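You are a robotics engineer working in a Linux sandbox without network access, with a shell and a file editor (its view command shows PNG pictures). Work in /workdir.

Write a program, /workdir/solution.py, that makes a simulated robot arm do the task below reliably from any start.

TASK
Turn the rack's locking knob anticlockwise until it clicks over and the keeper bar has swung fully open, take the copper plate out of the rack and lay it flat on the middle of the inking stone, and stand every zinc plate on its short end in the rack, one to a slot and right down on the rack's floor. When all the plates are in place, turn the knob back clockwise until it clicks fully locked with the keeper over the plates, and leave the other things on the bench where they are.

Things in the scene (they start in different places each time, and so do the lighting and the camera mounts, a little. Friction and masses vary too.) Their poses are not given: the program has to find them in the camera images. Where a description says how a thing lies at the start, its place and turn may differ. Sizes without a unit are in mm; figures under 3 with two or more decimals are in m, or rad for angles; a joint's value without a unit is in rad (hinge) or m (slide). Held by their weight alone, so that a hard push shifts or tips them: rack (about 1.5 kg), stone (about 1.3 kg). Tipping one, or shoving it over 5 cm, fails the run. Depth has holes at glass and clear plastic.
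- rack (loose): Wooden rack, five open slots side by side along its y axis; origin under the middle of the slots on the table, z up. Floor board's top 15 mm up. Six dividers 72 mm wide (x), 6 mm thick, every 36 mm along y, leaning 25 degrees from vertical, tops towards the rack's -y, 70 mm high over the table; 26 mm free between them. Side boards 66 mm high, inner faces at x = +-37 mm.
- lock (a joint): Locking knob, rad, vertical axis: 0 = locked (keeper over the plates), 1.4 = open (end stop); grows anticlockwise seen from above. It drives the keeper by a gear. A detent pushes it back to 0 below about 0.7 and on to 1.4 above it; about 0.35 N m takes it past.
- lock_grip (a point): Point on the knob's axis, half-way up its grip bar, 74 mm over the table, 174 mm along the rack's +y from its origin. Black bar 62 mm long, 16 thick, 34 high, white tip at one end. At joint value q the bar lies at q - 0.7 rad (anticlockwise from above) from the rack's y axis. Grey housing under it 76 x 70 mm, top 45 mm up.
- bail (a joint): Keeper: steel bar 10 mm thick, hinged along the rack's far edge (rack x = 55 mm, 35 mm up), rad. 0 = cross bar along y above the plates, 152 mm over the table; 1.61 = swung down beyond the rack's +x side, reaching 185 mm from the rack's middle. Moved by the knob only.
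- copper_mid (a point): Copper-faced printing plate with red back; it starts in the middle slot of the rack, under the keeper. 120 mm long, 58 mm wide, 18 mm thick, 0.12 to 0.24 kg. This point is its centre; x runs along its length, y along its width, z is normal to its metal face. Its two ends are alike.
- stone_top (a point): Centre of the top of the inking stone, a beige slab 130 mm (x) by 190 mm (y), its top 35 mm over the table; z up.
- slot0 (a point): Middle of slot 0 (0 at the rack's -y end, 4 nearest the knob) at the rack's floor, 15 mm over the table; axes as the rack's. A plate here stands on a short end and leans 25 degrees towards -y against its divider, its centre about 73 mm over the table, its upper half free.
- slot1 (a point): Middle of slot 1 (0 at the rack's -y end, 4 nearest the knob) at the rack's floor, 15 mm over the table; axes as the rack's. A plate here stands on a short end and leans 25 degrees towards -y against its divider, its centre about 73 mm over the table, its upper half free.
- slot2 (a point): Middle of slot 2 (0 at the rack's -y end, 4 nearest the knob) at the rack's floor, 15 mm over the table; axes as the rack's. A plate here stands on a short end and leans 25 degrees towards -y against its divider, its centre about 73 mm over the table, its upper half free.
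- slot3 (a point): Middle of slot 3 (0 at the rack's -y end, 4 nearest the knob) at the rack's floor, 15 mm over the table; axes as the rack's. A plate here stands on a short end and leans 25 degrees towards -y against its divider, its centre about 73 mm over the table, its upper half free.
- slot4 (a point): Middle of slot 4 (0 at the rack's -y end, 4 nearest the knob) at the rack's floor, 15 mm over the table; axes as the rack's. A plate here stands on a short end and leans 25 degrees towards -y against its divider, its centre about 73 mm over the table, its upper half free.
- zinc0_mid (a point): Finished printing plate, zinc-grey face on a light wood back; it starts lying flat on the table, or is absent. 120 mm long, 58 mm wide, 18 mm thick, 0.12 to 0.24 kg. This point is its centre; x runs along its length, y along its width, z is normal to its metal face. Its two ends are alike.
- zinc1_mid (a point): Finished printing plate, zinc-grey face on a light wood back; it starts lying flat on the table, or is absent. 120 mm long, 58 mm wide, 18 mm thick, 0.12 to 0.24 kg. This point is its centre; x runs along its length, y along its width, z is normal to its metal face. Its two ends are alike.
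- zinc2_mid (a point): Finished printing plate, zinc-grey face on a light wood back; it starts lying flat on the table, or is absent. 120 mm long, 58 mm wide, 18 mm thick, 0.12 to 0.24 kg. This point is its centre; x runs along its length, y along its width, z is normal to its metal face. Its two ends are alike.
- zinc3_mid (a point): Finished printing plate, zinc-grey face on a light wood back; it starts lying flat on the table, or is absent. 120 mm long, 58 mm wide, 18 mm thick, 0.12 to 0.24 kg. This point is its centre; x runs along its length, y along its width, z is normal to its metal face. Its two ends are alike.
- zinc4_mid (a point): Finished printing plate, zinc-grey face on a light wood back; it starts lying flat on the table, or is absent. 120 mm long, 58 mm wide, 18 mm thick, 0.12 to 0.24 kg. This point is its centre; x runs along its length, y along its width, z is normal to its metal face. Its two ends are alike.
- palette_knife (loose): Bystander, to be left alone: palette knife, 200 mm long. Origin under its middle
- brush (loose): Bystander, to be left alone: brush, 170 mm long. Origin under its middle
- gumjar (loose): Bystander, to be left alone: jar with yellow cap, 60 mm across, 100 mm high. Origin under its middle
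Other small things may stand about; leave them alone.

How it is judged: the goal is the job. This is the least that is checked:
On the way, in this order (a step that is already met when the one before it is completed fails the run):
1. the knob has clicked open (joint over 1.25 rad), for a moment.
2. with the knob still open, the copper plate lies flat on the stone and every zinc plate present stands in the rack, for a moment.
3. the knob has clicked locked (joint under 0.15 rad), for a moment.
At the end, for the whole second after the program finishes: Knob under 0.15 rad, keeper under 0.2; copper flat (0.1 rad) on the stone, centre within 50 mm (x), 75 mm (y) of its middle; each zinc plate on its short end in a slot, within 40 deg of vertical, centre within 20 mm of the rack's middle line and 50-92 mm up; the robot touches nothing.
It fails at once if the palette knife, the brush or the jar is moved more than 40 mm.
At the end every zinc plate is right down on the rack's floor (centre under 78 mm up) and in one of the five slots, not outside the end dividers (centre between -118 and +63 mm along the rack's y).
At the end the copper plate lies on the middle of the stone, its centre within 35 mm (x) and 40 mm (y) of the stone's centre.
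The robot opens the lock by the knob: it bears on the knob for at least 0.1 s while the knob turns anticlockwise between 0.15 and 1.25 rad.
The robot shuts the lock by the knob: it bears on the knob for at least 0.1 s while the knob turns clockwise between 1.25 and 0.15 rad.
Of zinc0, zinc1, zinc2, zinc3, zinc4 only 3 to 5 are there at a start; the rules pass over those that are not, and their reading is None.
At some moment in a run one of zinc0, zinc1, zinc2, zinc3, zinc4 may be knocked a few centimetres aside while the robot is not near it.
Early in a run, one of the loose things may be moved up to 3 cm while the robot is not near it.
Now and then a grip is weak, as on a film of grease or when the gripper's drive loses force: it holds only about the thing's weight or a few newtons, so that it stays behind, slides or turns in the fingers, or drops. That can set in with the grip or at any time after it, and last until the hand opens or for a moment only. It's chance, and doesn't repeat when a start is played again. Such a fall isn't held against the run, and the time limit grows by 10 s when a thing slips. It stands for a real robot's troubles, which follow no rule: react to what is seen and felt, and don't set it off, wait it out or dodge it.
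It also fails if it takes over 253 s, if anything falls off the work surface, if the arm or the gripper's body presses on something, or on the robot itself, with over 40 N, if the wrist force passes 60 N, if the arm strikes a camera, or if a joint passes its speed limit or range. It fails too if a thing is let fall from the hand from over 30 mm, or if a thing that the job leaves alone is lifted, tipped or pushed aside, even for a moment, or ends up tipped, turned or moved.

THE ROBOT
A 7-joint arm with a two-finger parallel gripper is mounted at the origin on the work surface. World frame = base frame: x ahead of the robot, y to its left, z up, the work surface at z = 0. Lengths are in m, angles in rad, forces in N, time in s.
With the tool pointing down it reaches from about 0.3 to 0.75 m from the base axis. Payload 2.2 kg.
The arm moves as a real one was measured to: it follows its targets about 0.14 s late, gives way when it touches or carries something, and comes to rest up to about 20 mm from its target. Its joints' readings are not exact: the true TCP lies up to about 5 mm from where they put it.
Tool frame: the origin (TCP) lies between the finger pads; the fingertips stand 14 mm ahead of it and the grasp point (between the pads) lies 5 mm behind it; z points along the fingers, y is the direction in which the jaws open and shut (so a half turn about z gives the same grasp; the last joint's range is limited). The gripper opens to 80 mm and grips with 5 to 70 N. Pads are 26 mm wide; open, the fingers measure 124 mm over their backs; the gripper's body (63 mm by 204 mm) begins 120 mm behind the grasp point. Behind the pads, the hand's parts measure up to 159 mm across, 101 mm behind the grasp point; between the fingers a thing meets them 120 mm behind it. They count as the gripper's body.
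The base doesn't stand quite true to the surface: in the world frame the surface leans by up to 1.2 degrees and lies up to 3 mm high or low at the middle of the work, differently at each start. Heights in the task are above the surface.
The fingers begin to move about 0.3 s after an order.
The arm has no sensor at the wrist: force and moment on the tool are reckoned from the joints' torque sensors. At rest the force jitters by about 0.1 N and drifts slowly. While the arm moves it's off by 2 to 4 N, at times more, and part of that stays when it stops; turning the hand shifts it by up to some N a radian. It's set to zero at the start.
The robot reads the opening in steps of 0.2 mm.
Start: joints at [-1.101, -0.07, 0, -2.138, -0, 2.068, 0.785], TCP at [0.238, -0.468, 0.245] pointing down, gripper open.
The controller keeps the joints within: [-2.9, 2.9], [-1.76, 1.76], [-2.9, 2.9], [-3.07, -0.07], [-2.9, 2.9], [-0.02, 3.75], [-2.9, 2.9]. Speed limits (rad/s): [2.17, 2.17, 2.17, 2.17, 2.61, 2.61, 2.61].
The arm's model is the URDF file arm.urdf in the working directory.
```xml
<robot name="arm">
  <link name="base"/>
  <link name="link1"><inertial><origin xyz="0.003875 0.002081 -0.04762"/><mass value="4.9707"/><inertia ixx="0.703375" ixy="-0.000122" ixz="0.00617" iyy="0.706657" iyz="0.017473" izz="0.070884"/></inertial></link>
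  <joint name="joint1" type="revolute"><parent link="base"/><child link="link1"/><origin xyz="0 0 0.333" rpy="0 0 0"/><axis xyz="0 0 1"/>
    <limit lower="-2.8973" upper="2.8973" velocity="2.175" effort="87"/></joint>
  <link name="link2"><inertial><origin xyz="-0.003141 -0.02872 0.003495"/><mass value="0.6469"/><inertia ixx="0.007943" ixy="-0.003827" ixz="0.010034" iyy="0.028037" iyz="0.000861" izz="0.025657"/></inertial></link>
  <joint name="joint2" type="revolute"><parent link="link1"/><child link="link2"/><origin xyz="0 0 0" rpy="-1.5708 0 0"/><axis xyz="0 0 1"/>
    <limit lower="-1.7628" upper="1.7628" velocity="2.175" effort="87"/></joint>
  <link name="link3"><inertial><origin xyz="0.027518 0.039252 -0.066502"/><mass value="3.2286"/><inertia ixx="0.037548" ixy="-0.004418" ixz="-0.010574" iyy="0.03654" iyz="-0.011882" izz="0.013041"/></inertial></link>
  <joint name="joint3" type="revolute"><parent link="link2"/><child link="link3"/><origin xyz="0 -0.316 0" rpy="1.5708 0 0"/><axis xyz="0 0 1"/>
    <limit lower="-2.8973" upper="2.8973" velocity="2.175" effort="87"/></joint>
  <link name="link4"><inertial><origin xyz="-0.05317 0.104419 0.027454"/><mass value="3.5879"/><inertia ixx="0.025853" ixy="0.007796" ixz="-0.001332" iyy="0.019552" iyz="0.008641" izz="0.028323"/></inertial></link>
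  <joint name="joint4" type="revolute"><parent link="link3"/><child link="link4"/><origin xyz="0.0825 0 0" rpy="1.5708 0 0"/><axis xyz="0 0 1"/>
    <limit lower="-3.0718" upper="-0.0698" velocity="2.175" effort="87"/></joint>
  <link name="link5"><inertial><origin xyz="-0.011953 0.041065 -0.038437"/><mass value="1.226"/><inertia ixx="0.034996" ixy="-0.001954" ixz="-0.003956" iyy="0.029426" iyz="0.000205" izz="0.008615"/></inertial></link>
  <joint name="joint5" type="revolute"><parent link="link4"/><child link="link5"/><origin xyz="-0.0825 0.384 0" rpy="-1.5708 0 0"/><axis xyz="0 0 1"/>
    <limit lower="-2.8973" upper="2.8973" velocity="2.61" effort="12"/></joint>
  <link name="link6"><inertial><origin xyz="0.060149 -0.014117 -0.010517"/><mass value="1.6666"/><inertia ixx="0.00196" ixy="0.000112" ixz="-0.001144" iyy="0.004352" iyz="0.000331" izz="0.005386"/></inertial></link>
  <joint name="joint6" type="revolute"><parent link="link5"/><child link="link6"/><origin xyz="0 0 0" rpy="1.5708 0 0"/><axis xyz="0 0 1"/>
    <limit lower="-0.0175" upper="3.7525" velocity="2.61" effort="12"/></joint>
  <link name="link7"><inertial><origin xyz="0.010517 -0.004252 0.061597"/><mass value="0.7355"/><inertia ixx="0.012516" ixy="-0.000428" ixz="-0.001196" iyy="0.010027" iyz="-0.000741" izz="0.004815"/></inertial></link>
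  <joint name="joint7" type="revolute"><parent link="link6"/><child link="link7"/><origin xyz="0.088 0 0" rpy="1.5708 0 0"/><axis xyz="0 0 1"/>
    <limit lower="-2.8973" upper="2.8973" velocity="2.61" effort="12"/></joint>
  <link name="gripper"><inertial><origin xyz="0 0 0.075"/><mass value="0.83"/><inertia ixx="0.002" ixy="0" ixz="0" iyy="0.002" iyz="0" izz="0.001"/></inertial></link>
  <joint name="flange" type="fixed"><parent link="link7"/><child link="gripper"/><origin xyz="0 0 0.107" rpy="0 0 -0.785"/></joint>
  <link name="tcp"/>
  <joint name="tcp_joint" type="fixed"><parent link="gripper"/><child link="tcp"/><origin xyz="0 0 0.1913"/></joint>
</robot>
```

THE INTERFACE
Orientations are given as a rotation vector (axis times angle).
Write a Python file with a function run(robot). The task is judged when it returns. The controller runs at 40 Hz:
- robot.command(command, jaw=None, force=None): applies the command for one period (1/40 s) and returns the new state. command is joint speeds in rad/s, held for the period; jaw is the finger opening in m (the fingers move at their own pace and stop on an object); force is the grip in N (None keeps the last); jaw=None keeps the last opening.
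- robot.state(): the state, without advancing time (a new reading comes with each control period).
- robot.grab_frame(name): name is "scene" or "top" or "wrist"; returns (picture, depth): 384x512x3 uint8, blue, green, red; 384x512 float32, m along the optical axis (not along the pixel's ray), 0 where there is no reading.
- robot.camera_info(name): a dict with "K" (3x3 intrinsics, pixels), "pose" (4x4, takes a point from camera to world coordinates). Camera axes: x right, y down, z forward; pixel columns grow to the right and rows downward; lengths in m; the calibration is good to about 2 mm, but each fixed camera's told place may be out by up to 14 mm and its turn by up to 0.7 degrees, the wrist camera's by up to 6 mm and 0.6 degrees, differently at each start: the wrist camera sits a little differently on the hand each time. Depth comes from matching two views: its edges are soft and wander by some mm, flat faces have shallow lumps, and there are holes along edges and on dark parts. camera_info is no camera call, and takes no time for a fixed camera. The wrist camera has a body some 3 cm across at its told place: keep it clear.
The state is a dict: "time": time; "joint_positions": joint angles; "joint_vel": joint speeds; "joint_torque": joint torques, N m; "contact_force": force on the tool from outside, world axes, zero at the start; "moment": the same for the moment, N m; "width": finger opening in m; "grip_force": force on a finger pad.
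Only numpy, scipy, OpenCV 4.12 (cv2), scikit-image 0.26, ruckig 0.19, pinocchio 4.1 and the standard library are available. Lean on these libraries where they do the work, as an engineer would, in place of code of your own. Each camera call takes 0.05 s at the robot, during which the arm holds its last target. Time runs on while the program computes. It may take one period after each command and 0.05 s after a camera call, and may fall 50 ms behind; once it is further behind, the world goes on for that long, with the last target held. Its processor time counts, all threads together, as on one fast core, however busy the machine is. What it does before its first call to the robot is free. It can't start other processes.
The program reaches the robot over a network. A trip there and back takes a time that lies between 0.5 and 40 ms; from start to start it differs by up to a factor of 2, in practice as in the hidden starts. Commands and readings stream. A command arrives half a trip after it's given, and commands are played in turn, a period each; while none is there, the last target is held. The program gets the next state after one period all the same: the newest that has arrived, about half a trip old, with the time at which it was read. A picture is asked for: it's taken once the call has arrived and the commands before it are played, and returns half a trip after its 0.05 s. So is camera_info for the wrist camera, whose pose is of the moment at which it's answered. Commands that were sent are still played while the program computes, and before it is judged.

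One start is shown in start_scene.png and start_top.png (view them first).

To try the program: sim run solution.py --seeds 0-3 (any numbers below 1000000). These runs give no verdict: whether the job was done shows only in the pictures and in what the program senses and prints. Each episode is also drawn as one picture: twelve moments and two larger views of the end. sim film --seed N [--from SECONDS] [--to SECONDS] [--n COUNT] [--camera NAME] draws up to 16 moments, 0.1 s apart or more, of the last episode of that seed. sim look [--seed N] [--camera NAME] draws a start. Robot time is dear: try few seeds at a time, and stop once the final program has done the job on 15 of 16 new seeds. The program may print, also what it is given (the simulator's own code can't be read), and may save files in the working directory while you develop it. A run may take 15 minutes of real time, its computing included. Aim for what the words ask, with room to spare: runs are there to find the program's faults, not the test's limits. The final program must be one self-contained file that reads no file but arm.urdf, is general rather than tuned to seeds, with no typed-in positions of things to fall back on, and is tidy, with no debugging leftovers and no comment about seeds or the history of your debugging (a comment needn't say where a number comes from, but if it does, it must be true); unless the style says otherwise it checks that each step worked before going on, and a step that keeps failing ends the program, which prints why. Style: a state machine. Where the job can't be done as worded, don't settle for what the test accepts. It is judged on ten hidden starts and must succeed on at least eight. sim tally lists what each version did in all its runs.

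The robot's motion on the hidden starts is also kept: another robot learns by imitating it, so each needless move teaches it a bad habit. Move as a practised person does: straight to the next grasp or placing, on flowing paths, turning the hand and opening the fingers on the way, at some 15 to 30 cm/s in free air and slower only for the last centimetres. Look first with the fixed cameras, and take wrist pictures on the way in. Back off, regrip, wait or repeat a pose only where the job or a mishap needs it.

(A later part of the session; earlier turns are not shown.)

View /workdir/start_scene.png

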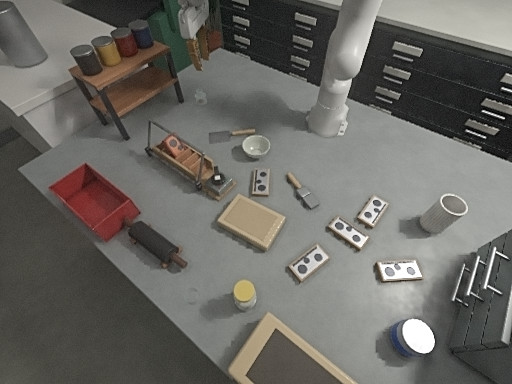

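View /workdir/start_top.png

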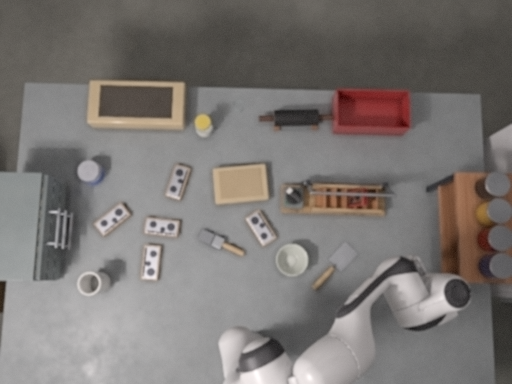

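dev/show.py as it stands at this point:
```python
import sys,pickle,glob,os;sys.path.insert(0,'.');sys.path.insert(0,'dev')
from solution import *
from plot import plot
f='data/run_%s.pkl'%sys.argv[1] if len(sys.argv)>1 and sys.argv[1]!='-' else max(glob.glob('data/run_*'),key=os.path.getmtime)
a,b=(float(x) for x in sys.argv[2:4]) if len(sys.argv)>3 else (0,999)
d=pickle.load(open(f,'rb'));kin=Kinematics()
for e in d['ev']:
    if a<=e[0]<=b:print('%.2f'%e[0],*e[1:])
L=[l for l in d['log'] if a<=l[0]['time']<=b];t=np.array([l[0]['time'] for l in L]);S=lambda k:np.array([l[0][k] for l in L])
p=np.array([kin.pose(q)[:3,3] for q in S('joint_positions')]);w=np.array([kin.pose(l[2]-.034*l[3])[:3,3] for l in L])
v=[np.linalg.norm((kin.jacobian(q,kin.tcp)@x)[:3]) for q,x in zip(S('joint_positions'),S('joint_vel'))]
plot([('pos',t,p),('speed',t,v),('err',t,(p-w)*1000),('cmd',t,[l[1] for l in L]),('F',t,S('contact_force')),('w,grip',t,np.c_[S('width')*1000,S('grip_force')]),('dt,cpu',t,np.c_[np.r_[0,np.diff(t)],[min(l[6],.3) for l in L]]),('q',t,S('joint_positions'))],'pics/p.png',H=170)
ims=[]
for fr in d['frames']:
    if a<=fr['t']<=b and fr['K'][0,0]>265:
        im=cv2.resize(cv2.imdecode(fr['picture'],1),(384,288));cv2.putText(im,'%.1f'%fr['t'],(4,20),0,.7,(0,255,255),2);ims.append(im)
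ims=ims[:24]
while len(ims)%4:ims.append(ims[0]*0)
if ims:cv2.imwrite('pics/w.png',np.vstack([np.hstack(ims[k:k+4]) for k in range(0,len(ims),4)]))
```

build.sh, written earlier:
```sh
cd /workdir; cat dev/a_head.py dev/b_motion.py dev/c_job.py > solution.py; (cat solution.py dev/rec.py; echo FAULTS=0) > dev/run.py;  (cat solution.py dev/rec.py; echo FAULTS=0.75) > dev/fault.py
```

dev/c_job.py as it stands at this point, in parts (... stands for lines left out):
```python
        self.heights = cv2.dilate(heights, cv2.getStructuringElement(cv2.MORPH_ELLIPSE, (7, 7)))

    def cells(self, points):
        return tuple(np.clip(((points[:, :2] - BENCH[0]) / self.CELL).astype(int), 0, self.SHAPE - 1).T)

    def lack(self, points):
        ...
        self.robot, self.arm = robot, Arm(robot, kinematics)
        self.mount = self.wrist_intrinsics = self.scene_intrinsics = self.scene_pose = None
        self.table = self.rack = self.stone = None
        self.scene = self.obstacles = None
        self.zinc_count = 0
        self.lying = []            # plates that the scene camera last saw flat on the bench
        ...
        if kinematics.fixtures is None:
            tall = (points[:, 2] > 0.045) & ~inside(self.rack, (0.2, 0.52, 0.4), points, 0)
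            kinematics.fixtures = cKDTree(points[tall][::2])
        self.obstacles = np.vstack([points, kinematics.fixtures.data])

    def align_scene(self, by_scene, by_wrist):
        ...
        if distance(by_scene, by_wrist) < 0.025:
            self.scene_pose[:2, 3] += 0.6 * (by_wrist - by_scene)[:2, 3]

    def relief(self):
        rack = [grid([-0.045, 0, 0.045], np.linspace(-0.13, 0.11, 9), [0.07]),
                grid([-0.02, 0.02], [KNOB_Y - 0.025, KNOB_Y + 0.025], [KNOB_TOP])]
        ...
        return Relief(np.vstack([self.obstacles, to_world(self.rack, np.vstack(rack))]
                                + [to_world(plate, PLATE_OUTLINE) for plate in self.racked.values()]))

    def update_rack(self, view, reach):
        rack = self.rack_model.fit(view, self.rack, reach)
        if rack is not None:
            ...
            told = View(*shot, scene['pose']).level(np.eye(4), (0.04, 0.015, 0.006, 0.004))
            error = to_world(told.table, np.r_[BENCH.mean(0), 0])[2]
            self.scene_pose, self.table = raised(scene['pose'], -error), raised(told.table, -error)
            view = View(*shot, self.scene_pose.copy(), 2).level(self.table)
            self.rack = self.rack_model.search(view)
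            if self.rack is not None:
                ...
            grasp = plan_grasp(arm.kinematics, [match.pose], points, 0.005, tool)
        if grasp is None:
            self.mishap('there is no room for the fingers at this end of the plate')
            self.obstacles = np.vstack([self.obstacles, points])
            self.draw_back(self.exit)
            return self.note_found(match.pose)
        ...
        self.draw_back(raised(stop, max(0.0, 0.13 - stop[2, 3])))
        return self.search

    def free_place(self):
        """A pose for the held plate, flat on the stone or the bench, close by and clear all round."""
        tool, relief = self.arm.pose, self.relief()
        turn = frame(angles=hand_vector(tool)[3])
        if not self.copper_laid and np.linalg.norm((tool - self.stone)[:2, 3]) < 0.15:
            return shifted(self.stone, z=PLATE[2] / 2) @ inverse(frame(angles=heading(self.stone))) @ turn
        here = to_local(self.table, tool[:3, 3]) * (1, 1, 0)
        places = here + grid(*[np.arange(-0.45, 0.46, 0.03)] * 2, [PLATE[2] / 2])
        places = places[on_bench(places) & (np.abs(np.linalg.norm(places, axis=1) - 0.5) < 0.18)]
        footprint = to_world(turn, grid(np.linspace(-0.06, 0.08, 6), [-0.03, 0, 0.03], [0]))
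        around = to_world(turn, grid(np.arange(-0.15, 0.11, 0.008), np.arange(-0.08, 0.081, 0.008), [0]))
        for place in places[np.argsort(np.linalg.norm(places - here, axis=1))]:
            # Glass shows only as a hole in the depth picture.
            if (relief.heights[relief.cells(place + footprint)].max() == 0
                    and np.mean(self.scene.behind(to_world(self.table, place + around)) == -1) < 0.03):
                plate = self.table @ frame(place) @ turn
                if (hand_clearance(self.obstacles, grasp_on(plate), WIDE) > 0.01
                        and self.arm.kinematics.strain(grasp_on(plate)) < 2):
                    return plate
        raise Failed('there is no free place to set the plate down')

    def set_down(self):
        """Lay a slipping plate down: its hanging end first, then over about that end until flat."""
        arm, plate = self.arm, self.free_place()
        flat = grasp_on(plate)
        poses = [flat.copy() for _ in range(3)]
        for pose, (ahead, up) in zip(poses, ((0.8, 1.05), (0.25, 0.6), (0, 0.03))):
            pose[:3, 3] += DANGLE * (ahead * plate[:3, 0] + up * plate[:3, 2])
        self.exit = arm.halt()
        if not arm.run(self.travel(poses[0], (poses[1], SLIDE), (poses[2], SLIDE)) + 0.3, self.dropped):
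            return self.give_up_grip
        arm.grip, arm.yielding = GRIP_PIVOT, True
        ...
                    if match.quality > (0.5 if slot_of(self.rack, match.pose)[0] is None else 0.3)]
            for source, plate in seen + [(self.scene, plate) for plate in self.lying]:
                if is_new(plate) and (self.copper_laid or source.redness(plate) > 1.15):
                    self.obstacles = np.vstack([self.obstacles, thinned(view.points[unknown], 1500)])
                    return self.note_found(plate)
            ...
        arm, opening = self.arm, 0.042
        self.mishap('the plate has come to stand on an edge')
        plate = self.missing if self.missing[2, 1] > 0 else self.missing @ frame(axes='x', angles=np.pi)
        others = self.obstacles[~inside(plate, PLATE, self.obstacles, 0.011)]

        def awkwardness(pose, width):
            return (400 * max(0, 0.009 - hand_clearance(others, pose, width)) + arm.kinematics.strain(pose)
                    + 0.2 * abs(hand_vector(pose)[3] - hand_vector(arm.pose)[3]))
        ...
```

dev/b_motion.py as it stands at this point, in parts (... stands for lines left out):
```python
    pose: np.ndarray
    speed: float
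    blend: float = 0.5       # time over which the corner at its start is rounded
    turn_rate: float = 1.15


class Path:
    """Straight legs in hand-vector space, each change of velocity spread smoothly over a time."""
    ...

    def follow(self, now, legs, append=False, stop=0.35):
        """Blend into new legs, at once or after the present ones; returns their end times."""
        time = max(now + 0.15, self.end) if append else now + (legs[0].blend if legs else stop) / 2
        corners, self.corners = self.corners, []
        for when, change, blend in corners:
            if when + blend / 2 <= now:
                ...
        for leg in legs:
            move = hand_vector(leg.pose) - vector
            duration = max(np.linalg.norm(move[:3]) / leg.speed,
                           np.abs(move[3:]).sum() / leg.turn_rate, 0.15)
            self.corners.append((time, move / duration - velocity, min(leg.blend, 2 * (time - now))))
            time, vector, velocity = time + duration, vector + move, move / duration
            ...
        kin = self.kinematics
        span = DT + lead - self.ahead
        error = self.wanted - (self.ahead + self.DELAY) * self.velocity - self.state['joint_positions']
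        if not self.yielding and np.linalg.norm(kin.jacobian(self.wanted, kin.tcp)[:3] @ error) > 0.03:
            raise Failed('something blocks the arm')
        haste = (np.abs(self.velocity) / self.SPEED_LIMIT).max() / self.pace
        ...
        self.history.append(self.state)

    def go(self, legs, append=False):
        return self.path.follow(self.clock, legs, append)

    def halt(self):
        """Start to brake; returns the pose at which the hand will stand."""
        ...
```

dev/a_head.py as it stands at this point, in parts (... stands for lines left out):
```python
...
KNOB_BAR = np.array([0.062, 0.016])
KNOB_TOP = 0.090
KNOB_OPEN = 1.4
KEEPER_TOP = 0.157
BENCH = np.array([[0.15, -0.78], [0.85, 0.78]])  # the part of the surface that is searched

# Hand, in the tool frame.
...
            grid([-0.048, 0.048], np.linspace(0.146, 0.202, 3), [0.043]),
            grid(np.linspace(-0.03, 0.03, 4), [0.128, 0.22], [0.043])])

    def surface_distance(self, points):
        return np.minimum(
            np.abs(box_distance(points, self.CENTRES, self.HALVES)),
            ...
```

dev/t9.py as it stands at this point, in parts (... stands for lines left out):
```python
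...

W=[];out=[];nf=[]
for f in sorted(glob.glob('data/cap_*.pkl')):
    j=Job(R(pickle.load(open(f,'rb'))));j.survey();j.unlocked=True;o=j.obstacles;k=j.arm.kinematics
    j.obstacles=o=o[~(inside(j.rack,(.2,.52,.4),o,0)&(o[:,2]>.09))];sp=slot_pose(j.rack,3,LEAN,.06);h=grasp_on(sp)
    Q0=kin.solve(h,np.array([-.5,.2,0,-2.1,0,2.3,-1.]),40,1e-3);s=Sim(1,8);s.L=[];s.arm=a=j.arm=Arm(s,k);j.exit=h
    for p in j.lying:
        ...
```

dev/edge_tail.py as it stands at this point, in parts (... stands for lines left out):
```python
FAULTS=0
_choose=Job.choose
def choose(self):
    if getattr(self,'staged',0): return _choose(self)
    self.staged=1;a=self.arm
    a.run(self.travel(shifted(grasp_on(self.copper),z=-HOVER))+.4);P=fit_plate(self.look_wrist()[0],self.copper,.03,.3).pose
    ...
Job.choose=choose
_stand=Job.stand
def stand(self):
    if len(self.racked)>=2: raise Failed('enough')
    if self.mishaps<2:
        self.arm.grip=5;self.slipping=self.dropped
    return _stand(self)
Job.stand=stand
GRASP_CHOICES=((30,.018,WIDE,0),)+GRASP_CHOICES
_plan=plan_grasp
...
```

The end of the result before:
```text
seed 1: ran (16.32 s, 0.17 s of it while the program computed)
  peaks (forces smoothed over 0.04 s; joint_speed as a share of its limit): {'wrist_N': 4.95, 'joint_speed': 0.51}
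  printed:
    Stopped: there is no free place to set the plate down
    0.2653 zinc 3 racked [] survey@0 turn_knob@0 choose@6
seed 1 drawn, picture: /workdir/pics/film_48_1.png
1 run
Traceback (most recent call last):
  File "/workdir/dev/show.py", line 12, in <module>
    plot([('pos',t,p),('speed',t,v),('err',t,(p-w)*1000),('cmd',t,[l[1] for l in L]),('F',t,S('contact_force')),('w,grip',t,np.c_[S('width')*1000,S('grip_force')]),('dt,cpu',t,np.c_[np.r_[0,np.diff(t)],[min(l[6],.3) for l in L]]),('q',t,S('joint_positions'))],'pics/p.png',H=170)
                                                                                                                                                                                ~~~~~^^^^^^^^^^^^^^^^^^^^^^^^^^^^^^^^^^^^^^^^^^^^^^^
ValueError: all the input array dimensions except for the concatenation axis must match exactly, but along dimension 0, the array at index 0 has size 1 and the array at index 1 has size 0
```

```bash
cd /workdir; python - <<'E'
p='dev/c_job.py';s=open(p).read()
def rep(a,b):
    global s
    assert s.count(a)==1,(a,s.count(a));s=s.replace(a,b)
a=s.index("    def free_place(self):");b=s.index("    def set_down(self):")
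s=s[:a]+'''    def free_place(self):
        """A pose for the held plate, flat on the stone or the bench, close by and clear all round."""
        tool, relief = self.arm.pose, self.relief()
        facing = hand_vector(tool)[3]
        if not self.copper_laid and np.linalg.norm((tool - self.stone)[:2, 3]) < 0.15:
            return self.stone @ frame((0, 0, PLATE[2] / 2), angles=facing - heading(self.stone))
        steps = np.arange(-0.54, 0.55, 0.03)
        options = grid(steps, steps, np.pi / 4 * np.arange(-2, 3)) + (*tool[:2, 3], facing)
        options = options[on_bench(options) & (np.abs(np.hypot(*options[:, :2].T) - 0.5) < 0.18)]
        c, s = np.cos(options[:, 2:]), np.sin(options[:, 2:])
        along, across = grid(np.linspace(-0.06, 0.08, 5), [-0.03, 0, 0.03]).T
        footprints = options[:, None, :2] + np.stack([c * along - s * across, s * along + c * across], -1)
        options = options[relief.heights[relief.cells(footprints)].max(1) == 0]
        effort = np.hypot(*(options[:, :2] - tool[:2, 3]).T) + 0.1 * np.abs(options[:, 2] - facing)
        around = grid(np.arange(-0.15, 0.11, 0.008), np.arange(-0.08, 0.081, 0.008), [0])
        for x, y, turn in options[np.argsort(effort)]:
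            plate = self.table @ frame((x, y, PLATE[2] / 2), angles=turn)
            glass = np.mean(self.first_scene.behind(to_world(plate, around)) == -1) > 0.03   # holes in the depth
            if (not glass and hand_clearance(self.obstacles, grasp_on(plate), WIDE) > 0.01
                    and self.arm.kinematics.strain(grasp_on(plate)) < 2):
                return plate
        raise Failed('there is no free place to set the plate down')

'''+s[b:]
rep("return tuple(np.clip(((points[:, :2] - BENCH[0]) / self.CELL).astype(int), 0, self.SHAPE - 1).T)","index = np.clip(((points[..., :2] - BENCH[0]) / self.CELL).astype(int), 0, self.SHAPE - 1)\n        return index[..., 0], index[..., 1]")
rep("self.scene = self.obstacles = None","self.first_scene = self.scene = self.obstacles = None")
rep("view = View(*shot, self.scene_pose.copy(), 2).level(self.table)","view = self.first_scene = View(*shot, self.scene_pose.copy(), 2).level(self.table)")
open(p,'w').write(s)
E
sh dev/build.sh; OMP_NUM_THREADS=1 python dev/t9.py | tail -3;  rm data/run_*; sim run dev/edge.py --seeds 1; python dev/show.py - 35 99 | grep -v -e 'fit_plate None' -e ' fit d'
```

```text
[[0.108 0.006]
 [0.212 0.009]
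 [0.446 0.014]]
seed 1: ran (54.79 s, 1.04 s of it while the program computed)
  peaks (forces smoothed over 0.04 s; joint_speed as a share of its limit): {'wrist_N': 15.19, 'joint_speed': 0.68}
  printed:
    22.8 s: the plate has come to stand on an edge
    47.7 s: the plate slips in the fingers
    Stopped: something blocks the arm
    0.2653 zinc 3 racked [] survey@0 turn_knob@0 choose@6 search@22 choose@23 tip_over@23 search@31 choose@32 fetch@32 lift@37 lay@37 choose@42 fetch@42 lift@45 stand@45 slipped@48 set_down@48 search@51 choose@53 fetch@53
seed 1 drawn, picture: /workdir/pics/film_49_1.png
1 run
35.69 fit_plate d=[-4.8, -1.2, 0.5] cover 0.92 gaps 0.03 spill 0.00 rackframe [-283.8, 52.9, 10.2] nz 89.2
36.82 STATE lift
37.35 fit_plate d=[1.0, -0.0, -1.9] cover 0.90 gaps 0.05 spill 0.01 rackframe [-286.3, 51.4, 45.1] nz 88.6
37.35 update_held (True, [39.5, 0.0, 39.5], np.float64(31.3))
37.35 STATE lay
40.02 fit_plate d=[-1.2, 0.0, -0.1] cover 0.89 gaps 0.04 spill 0.01 rackframe [164.2, 477.6, 120.1] nz 89.2
40.02 update_held (True, [38.4, -0.0, 39.0], np.float64(31.4))
41.94 fit_plate d=[-0.0, 1.2, -1.5] cover 0.91 gaps 0.04 spill 0.00 rackframe [163.2, 482.3, 44.6] nz 89.0
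41.94 STATE choose
41.94 plan_grasp cost 0.99 open 0.074 vec [0.319 0.312 0.026 2.07  0.535 0.013]
41.94 STATE fetch
43.65 fit_plate d=[-1.4, 4.1, -0.3] cover 0.91 gaps 0.04 spill 0.00 rackframe [-133.4, 689.5, 14.1] nz 89.5
44.75 STATE lift
45.29 fit_plate d=[1.0, -0.0, -1.4] cover 0.89 gaps 0.04 spill 0.01 rackframe [-132.1, 691.6, 52.1] nz 88.9
45.29 update_held (True, [39.7, 0.0, 39.2], np.float64(31.0))
45.29 STATE stand
47.70 fit_plate d=[-1.1, 0.1, -0.2] cover 0.91 gaps 0.01 spill 0.07 rackframe [-25.7, 75.1, 169.1] nz -14.0
47.70 update_held (True, [-6.1, -0.0, 61.5], np.float64(86.1))
47.70 STATE slipped
47.70 mishap the plate slips in the fingers
47.70 STATE set_down
51.11 STATE search
52.66 fit_plate d=[-0.0, -0.2, -0.0] cover 0.92 gaps 0.05 spill 0.00 rackframe [121.2, 85.3, 8.5] nz 89.0
52.66 fit_plate d=[-0.6, 0.3, -0.3] cover 0.71 gaps 0.00 spill 0.18 rackframe [-28.9, 43.7, 39.8] nz -0.8
52.66 fit_plate d=[-1.7, -1.6, -0.0] cover 0.62 gaps 0.01 spill 0.02 rackframe [54.0, 57.5, 47.9] nz -0.5
52.66 fit_plate d=[5.6, -0.9, 0.2] cover 0.43 gaps 0.03 spill 0.09 rackframe [24.1, 155.5, 15.8] nz 0.1
52.66 STATE choose
52.73 plan_grasp cost 7.10 open 0.067 vec [ 0.57  -0.286  0.022  1.731  0.375  0.017]
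52.73 STATE fetch
```

```bash
cd /workdir; python dev/show.py - 45 99 >/dev/null; sim film --seed 1 --from 47.3 --to 54 --n 16
```

View /workdir/pics/film_49_1.png

View /workdir/pics/p.png

```text
picture: /workdir/pics/part_2_1.png
```

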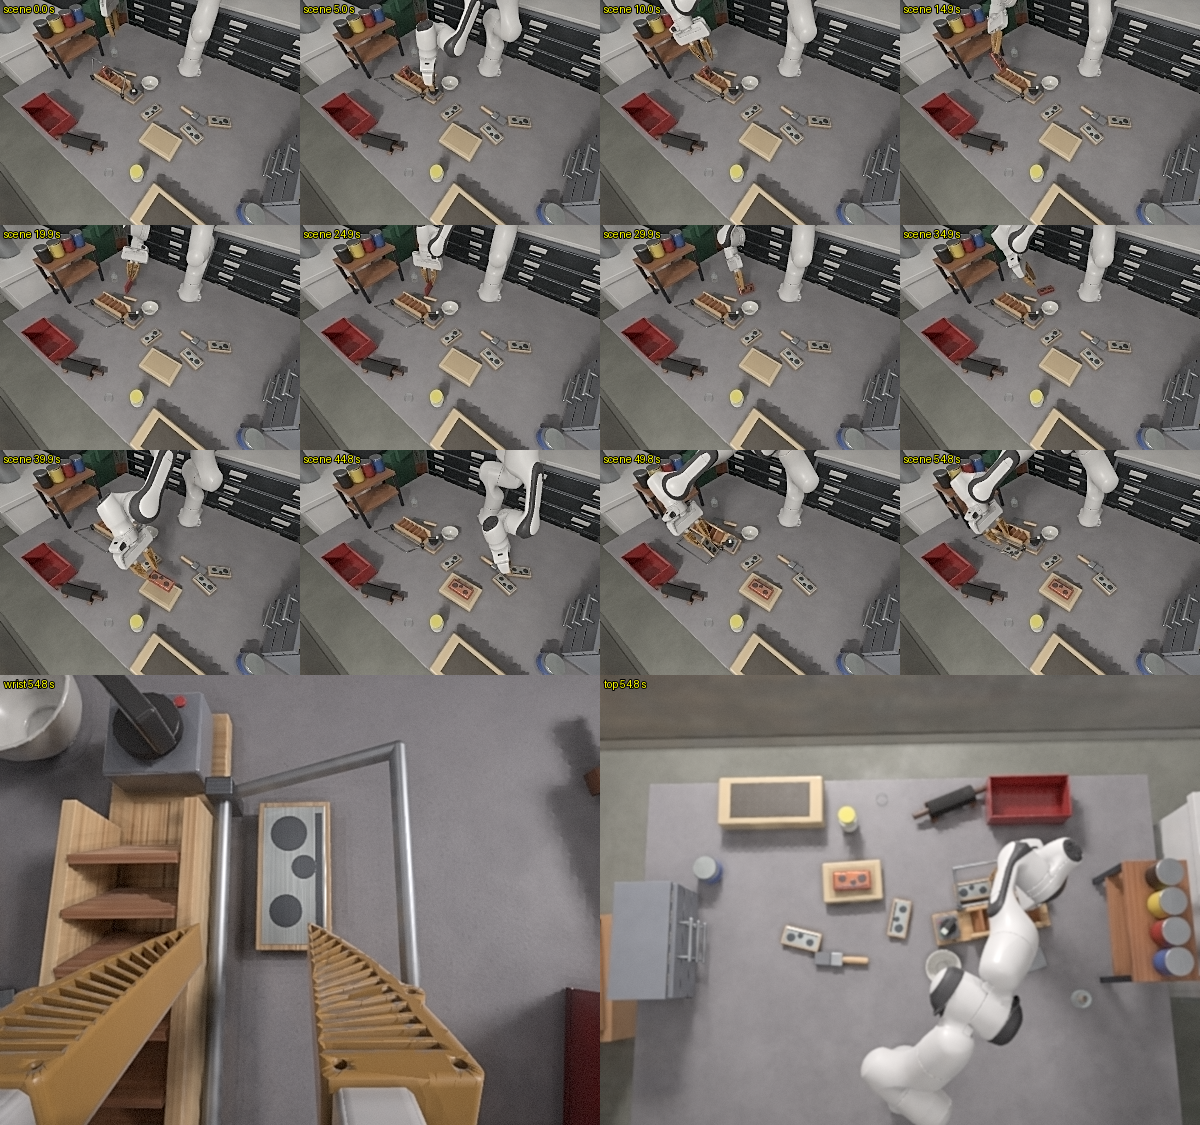

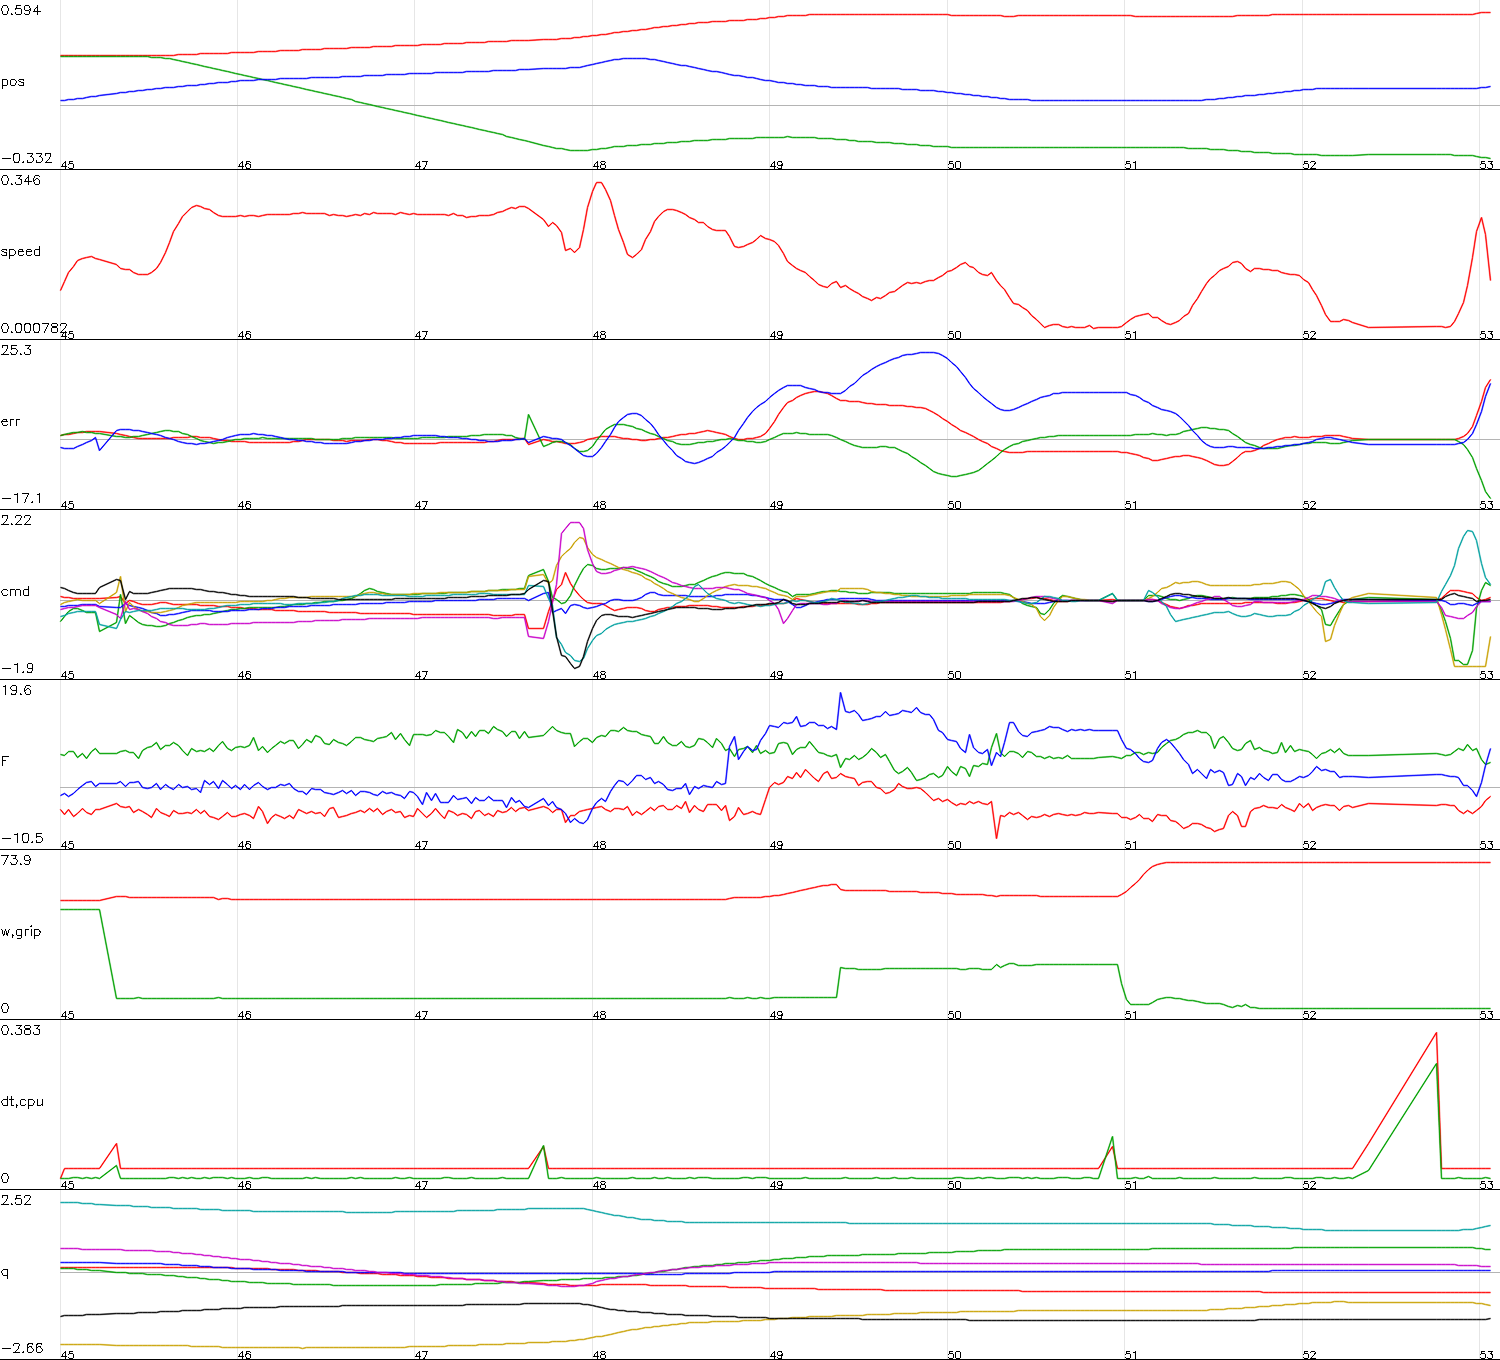

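```bash
cd /workdir; python - <<'E'
def rep(a,b):
    global s
    assert s.count(a)==1,(a,s.count(a));s=s.replace(a,b)
p='dev/b_motion.py';s=open(p).read()
rep("    turn_rate: float = 1.15\n","    turn_rate: float = 1.15\n    least_time: float = 0.15\n")
rep("/ leg.turn_rate, 0.15)","/ leg.turn_rate, leg.least_time)")
rep('''        time = max(now + 0.15, self.end) if append else now + (legs[0].blend if legs else stop) / 2
''','''        time = now + (legs[0].blend if legs else stop) / 2
        if append and now < self.end:
            time = max(now + 0.15, self.end)
''')
rep('''        return self.path.follow(self.clock, legs, append)
''','''        """Take up new legs, each slow enough for the joints; returns their end times."""
        start = hand_pose(self.path.at(self.path.rest if append else self.clock + legs[0].blend / 2))
        q = self.kinematics.solve(start, self.wanted, 4, 0.01)
        for leg in legs:
            before, q = q, self.kinematics.solve(leg.pose, q, 12, 0.01)
            leg.least_time = max(leg.least_time, (np.abs(q - before) / self.SPEED_LIMIT).max() / 0.45)
        return self.path.follow(self.clock, legs, append)
''')
rep("@ error) > 0.03:","@ error) > 0.05:")
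open(p,'w').write(s)
p='dev/a_head.py';s=open(p).read()
rep("KEEPER_TOP = 0.157\n","")
rep('''    def surface_distance(self, points):''','''    def outline(self, unlocked):
        """Points on the rack's tops and on its keeper, which is too thin for the scene camera."""
        reach = (0.185, 0, 0.040) if unlocked else (0, 0, 0.157)
        arm = np.linspace((0.055, 0, 0.040), reach, 14)
        keeper = [arm + (0, y, 0) for y in (-0.151, 0.123)]
        keeper += [end + grid([0], np.linspace(-0.151, 0.123, 28), [0]) for end in arm[[0, -1]]]
        return np.vstack([grid([-0.042, 0.042], np.linspace(-0.13, 0.105, 24), [0.066]),
                          grid([-0.02, 0, 0.02], KNOB_Y + np.array([-0.025, 0, 0.025]), [KNOB_TOP]), *keeper])

    def surface_distance(self, points):''')
open(p,'w').write(s)
p='dev/c_job.py';s=open(p).read()
a=s.index("    def relief(self):");b=s.index("    def update_rack(")
s=s[:a]+'''    @property
    def obstacles(self):
        return np.vstack([self.seen, to_world(self.rack, self.rack_model.outline(self.unlocked))]
                         + [to_world(plate, PLATE_OUTLINE) for plate in self.racked.values()])

'''+s[b:]
s=s.replace("self.relief()","Relief(self.obstacles)").replace("self.obstacles = np.vstack([self.obstacles,","self.seen = np.vstack([self.seen,").replace("self.obstacles = np.vstack([points","self.seen = np.vstack([points")
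rep("self.first_scene = self.scene = self.obstacles = None","self.first_scene = self.scene = None\n        self.seen = None           # points on everything that stands on the bench")
rep('''        others = self.obstacles[~inside(plate, PLATE, self.obstacles, 0.011)]
''','''        others = self.obstacles
        others = others[~inside(plate, PLATE, others, 0.011)]
''')
rep("self.travel(poses[0], (poses[1], SLIDE), (poses[2], SLIDE)) + 0.3,","self.travel(raised(poses[0], 0.04), *((pose, SLIDE) for pose in poses)) + 0.6,")
rep("        tool, relief = self.arm.pose, Relief(self.obstacles)\n","        tool, obstacles = self.arm.pose, self.obstacles\n        relief = Relief(obstacles)\n")
rep("hand_clearance(self.obstacles, grasp_on(plate), WIDE)","hand_clearance(obstacles, grasp_on(plate), WIDE)")
open(p,'w').write(s)
s=open('dev/t9.py').read();s=s.replace("j.obstacles=o=","j.seen=o=").replace("o=j.obstacles;k","o=j.seen;k").replace("z=-.03)","z=-.023)");open('dev/t9.py','w').write(s)
s=open('dev/edge_tail.py').read();s=s.replace("if getattr(self,'staged',0)","if getattr(self,'staged',1)").replace("self.mishaps<2","self.mishaps<1").replace("len(self.racked)>=2","len(self.racked)>=3")
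s=s.replace("        self.arm.grip=5;self.slipping=self.dropped\n","        self.arm.grip=5;self.slipping=self.dropped\n        if len(self.racked)==1: self.sits_well=lambda m:True\n")
open('dev/edge_tail.py','w').write(s)
E
sh dev/build.sh; OMP_NUM_THREADS=1 python dev/t9.py | head -9;  rm data/run_*; sim run dev/edge.py --seeds 1; python dev/show.py - 14 99 | grep -v -e 'fit_plate None' -e ' fit d'
```

```text
[[ 7.927  7.997  8.114  8.198  8.227  8.26 ]
 [ 2.019  2.045  2.113  2.159  2.251  2.257]
 [ 1.626  1.635  1.646  1.652  1.802  2.198]
 [ 0.585  0.591  0.592  0.594  0.64   0.645]
 [-1.424 -1.416 -1.411 -1.396 -1.341 -1.257]
 [ 2.878  2.891  2.904  2.942  2.948  2.979]
 [ 2.743  2.816  2.883  3.204  3.323  4.078]
 [30.    30.    30.    30.    30.    40.   ]] [ 7.458  1.457  1.101  0.444 -1.819  2.538  1.457 30.   ] (array([15., 22., 30., 40.]), array([14, 12, 74,  1]))
[[ 7.997  1.639  1.646  0.577 -2.423  2.799  1.831 40.   ]
seed 1: ran (77.81 s, 1.01 s of it while the program computed)
  peaks (forces smoothed over 0.04 s; joint_speed as a share of its limit): {'wrist_N': 11.2, 'joint_speed': 0.55}
  printed:
    19.4 s: the plate slips in the fingers
    39.5 s: the plate caught on the way into its slot
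    42.9 s: the plate does not stand right down in its slot
    54.5 s: the plate slips or snags as it is lifted
    59.7 s: the plate slips or snags as it is lifted
    0.2653 zinc 3 racked [2, 3, 4] survey@0 turn_knob@0 choose@7 fetch@7 lift@9 lay@10 choose@14 fetch@14 lift@17 stand@17 slipped@19 set_down@19 search@23 choose@24 fetch@24 lift@26 stand@27 choose@31 fetch@31 lift@35 stand@36 stand@40 search@43 choose@44 fetch@44 lift@46 stand@47 choose@50 fetch@50 lift@54 put_back@54 search@56 choose@57 fetch@57 lift@59 put_back@60 search@61 choose@63 fetch@63 lift@64 stand@65 choose@70 review@70 turn_knob@70 finish@76
seed 1 drawn, picture: /workdir/pics/film_50_1.png
1 run
14.45 fit_plate d=[-0.1, -0.0, -0.9] cover 0.93 gaps 0.05 spill 0.00 rackframe [169.8, 482.2, 44.8] nz 89.1
14.45 STATE choose
14.45 plan_grasp cost 1.20 open 0.074 vec [0.44  0.216 0.024 1.312 0.525 0.018]
14.45 STATE fetch
15.68 fit_plate d=[-3.1, 3.0, 0.4] cover 0.93 gaps 0.04 spill 0.00 rackframe [27.9, 594.2, 13.1] nz 89.1
16.81 STATE lift
17.35 fit_plate d=[0.9, -0.0, -2.0] cover 0.89 gaps 0.04 spill 0.01 rackframe [29.3, 594.8, 49.3] nz 88.1
17.35 update_held (True, [39.4, 0.0, 39.6], np.float64(31.4))
17.35 STATE stand
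19.36 fit_plate d=[-1.1, 0.0, -0.2] cover 0.92 gaps 0.02 spill 0.05 rackframe [0.2, 89.5, 162.4] nz -3.8
19.36 update_held (True, [0.5, -0.0, 60.1], np.float64(78.8))
19.36 STATE slipped
19.36 mishap the plate slips in the fingers
19.36 STATE set_down
22.97 STATE search
24.38 fit_plate d=[-0.0, -0.1, 0.0] cover 0.92 gaps 0.05 spill 0.00 rackframe [-211.4, 120.9, 7.5] nz 89.2
24.38 fit_plate d=[-0.4, 0.6, 0.6] cover 0.37 gaps 0.04 spill 0.08 rackframe [5.0, 163.1, 34.2] nz 1.6
24.38 fit_plate d=[0.2, -0.0, 0.7] cover 0.35 gaps 0.03 spill 0.05 rackframe [-89.8, 209.9, -1.8] nz 30.9
24.38 fit_plate d=[7.0, -2.9, -3.0] cover 0.39 gaps 0.06 spill 0.05 rackframe [-169.9, 202.9, -1.1] nz 29.1
24.38 fit_plate d=[4.1, -3.3, -2.9] cover 0.38 gaps 0.05 spill 0.06 rackframe [-111.9, 176.2, -8.9] nz 52.2
24.38 STATE choose
24.43 plan_grasp cost 1.19 open 0.074 vec [ 0.23  -0.239  0.028  1.629  0.692  0.016]
24.43 STATE fetch
25.16 fit_plate d=[-1.2, 0.0, 0.8] cover 0.92 gaps 0.03 spill 0.00 rackframe [-211.4, 119.7, 8.3] nz 88.8
26.26 STATE lift
26.79 fit_plate d=[2.9, -0.1, -0.6] cover 0.90 gaps 0.03 spill 0.01 rackframe [-210.3, 122.1, 44.7] nz 88.9
26.79 update_held (True, [14.1, 0.0, 29.7], np.float64(40.4))
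26.79 STATE stand
27.58 fit_plate d=[0.0, -0.1, 0.1] cover 0.90 gaps 0.03 spill 0.00 rackframe [-123.2, 50.7, 138.4] nz 63.4
27.58 update_held (True, [14.2, 0.0, 29.7], np.float64(40.3))
28.34 fit_plate d=[-1.2, -0.1, 0.2] cover 0.90 gaps 0.03 spill 0.00 rackframe [-5.9, -68.4, 164.6] nz 26.0
28.34 update_held (True, [13.4, 0.0, 28.8], np.float64(40.1))
30.07 fit_plate d=[1.3, -0.1, 0.5] cover 0.59 gaps 0.01 spill 0.02 rackframe [-1.2, -28.3, 73.8] nz 25.4
30.07 update_held (True, [14.7, 0.0, 29.3], np.float64(39.3))
31.10 fit_plate d=[2.5, 1.8, -0.5] cover 0.58 gaps 0.02 spill 0.02 rackframe [-1.8, -30.1, 68.8] nz 32.6
31.10 STATE choose
31.10 plan_grasp cost 0.99 open 0.074 vec [0.316 0.311 0.026 2.07  0.535 0.013]
31.10 STATE fetch
33.86 fit_plate d=[-1.3, 1.1, -0.1] cover 0.92 gaps 0.04 spill 0.00 rackframe [-129.6, 689.2, 11.5] nz 89.7
34.96 STATE lift
35.50 fit_plate d=[2.2, 0.0, -1.3] cover 0.89 gaps 0.04 spill 0.01 rackframe [-129.6, 692.4, 49.4] nz 88.9
35.50 update_held (True, [40.8, -0.0, 39.7], np.float64(31.1))
35.50 STATE stand
37.78 fit_plate d=[-1.1, 0.0, -0.1] cover 0.91 gaps 0.02 spill 0.03 rackframe [-27.4, 122.0, 166.5] nz -2.5
37.78 update_held (True, [4.5, 0.0, 59.2], np.float64(75.6))
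38.89 fit_plate d=[-0.1, 0.2, -6.5] cover 0.93 gaps 0.02 spill 0.09 rackframe [1.9, -36.8, 161.7] nz 17.0
38.89 update_held (True, [-1.9, -0.0, 60.8], np.float64(82.7))
39.53 fit_plate d=[-3.3, 1.4, -1.1] cover 0.93 gaps 0.01 spill 0.07 rackframe [0.3, -23.1, 134.4] nz 22.8
39.53 update_held (True, [-3.3, -0.0, 57.7], np.float64(84.1))
39.53 mishap the plate caught on the way into its slot
39.53 STATE stand
40.42 fit_plate d=[0.3, 0.2, -5.2] cover 0.94 gaps 0.01 spill 0.12 rackframe [-1.3, -39.4, 163.9] nz 18.5
40.42 update_held (True, [-8.5, -0.0, 58.5], np.float64(90.1))
41.83 fit_plate d=[-2.5, -0.1, 2.5] cover 0.75 gaps 0.01 spill 0.09 rackframe [1.4, 4.8, 81.4] nz 28.9
41.83 update_held (True, [-6.0, -0.0, 56.1], np.float64(85.4))
42.88 fit_plate d=[-6.6, -1.3, -0.1] cover 0.77 gaps 0.01 spill 0.05 rackframe [1.3, 1.8, 77.0] nz 32.1
42.88 mishap the plate does not stand right down in its slot
42.88 STATE search
43.52 fit_plate d=[0.5, -0.5, -0.4] cover 0.77 gaps 0.02 spill 0.06 rackframe [1.3, 0.9, 79.0] nz 32.3
43.52 fit_plate d=[1.2, -3.8, -3.3] cover 0.71 gaps 0.02 spill 0.19 rackframe [11.9, 159.4, 45.7] nz 2.9
43.52 STATE choose
43.52 plan_grasp cost 0.45 open 0.074 vec [ 0.445 -0.333  0.11   1.647 -0.483  0.044]
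43.52 STATE fetch
45.18 fit_plate d=[10.0, -1.5, 4.5] cover 0.59 gaps 0.02 spill 0.03 rackframe [2.4, 10.1, 73.1] nz 32.6
46.38 STATE lift
47.09 fit_plate d=[-0.1, 0.0, -0.7] cover 0.86 gaps 0.03 spill 0.00 rackframe [1.9, -22.1, 127.9] nz 31.7
47.09 update_held (True, [14.9, -0.0, 24.0], np.float64(30.7))
47.09 STATE stand
47.71 fit_plate d=[0.0, 0.0, 0.1] cover 0.86 gaps 0.04 spill 0.00 rackframe [-0.5, -37.0, 162.6] nz 25.5
47.71 update_held (True, [15.0, -0.0, 23.9], np.float64(30.5))
50.12 fit_plate d=[3.3, 2.1, 0.0] cover 0.57 gaps 0.02 spill 0.01 rackframe [-2.1, 6.8, 68.4] nz 32.6
50.12 STATE choose
50.12 plan_grasp cost 1.12 open 0.074 vec [ 5.230e-01 -5.000e-03  2.100e-02  2.916e+00  5.390e-01 -2.000e-03]
50.12 STATE fetch
52.77 fit_plate d=[-4.2, -1.2, 1.7] cover 0.93 gaps 0.03 spill 0.00 rackframe [47.1, 334.2, 9.5] nz 89.4
53.97 STATE lift
54.50 fit_plate d=[0.1, -0.0, -7.0] cover 0.90 gaps 0.04 spill 0.01 rackframe [47.1, 333.3, 39.7] nz 82.1
54.50 update_held (True, [36.2, 0.0, 43.6], np.float64(38.1))
54.50 mishap the plate slips or snags as it is lifted
54.50 STATE put_back
55.86 STATE search
57.29 fit_plate d=[-0.1, 1.0, -0.1] cover 0.92 gaps 0.05 spill 0.00 rackframe [47.2, 334.3, 9.3] nz 89.4
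57.29 fit_plate d=[-0.2, 0.4, 1.1] cover 0.37 gaps 0.04 spill 0.08 rackframe [-2.0, 181.8, 36.1] nz 0.3
57.29 fit_plate d=[-1.2, 0.3, -0.4] cover 0.59 gaps 0.03 spill 0.21 rackframe [36.7, 190.7, 8.3] nz -0.1
57.34 fit_plate d=[7.2, 7.2, -9.0] cover 0.46 gaps 0.06 spill 0.12 rackframe [36.0, 154.8, 10.2] nz 1.4
57.34 STATE choose
57.34 plan_grasp cost 1.13 open 0.074 vec [ 0.528 -0.003  0.023  2.941  0.531  0.007]
57.34 STATE fetch
58.00 fit_plate d=[0.0, 0.0, 1.2] cover 0.94 gaps 0.03 spill 0.00 rackframe [47.2, 334.3, 10.5] nz 89.4
59.17 STATE lift
59.72 fit_plate d=[-0.8, -0.1, -9.4] cover 0.89 gaps 0.03 spill 0.01 rackframe [48.3, 333.8, 40.4] nz 80.2
59.72 update_held (True, [34.1, 0.0, 45.2], np.float64(40.0))
59.72 mishap the plate slips or snags as it is lifted
59.72 STATE put_back
61.10 STATE search
62.46 fit_plate d=[0.0, -0.0, -0.1] cover 0.93 gaps 0.04 spill 0.00 rackframe [48.3, 334.4, 9.4] nz 89.5
62.46 fit_plate d=[-0.1, -0.2, 0.4] cover 0.37 gaps 0.04 spill 0.07 rackframe [-2.1, 181.3, 36.9] nz -0.6
62.46 fit_plate d=[0.1, -1.6, -0.6] cover 0.59 gaps 0.03 spill 0.21 rackframe [36.1, 192.0, 8.3] nz -1.2
62.52 fit_plate d=[0.2, 2.5, -2.5] cover 0.46 gaps 0.03 spill 0.06 rackframe [50.5, 180.6, -7.7] nz 9.2
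62.52 STATE choose
62.52 plan_grasp cost 1.12 open 0.074 vec [ 0.529 -0.004  0.023  2.927  0.531  0.006]
62.52 STATE fetch
63.18 fit_plate d=[1.2, -0.0, 0.2] cover 0.93 gaps 0.04 spill 0.00 rackframe [47.2, 334.7, 9.5] nz 89.5
64.33 STATE lift
64.87 fit_plate d=[-0.4, -0.0, -5.3] cover 0.89 gaps 0.04 spill 0.01 rackframe [47.7, 333.8, 42.0] nz 83.8
64.87 update_held (True, [36.6, 0.0, 41.8], np.float64(36.4))
64.87 STATE stand
66.58 fit_plate d=[0.3, -0.0, 2.1] cover 0.89 gaps 0.04 spill 0.01 rackframe [15.4, 128.5, 174.4] nz 46.9
66.58 update_held (True, [38.0, 0.0, 40.3], np.float64(34.3))
67.34 fit_plate d=[-1.0, -0.0, 1.3] cover 0.90 gaps 0.04 spill 0.01 rackframe [2.4, 5.6, 166.9] nz 26.9
67.34 update_held (True, [37.9, 0.0, 38.7], np.float64(32.9))
69.10 fit_plate d=[1.5, 0.0, 2.0] cover 0.57 gaps 0.02 spill 0.01 rackframe [-0.5, 44.3, 73.5] nz 26.7
69.10 update_held (True, [40.2, 0.0, 37.8], np.float64(30.6))
70.17 fit_plate d=[0.6, -0.0, 0.2] cover 0.58 gaps 0.02 spill 0.04 rackframe [0.0, 41.6, 70.8] nz 32.5
70.17 STATE choose
70.17 STATE review
70.17 STATE turn_knob
71.66 knob_angle 1.44
75.78 knob_angle 0.014999999999999902
75.78 STATE finish
```

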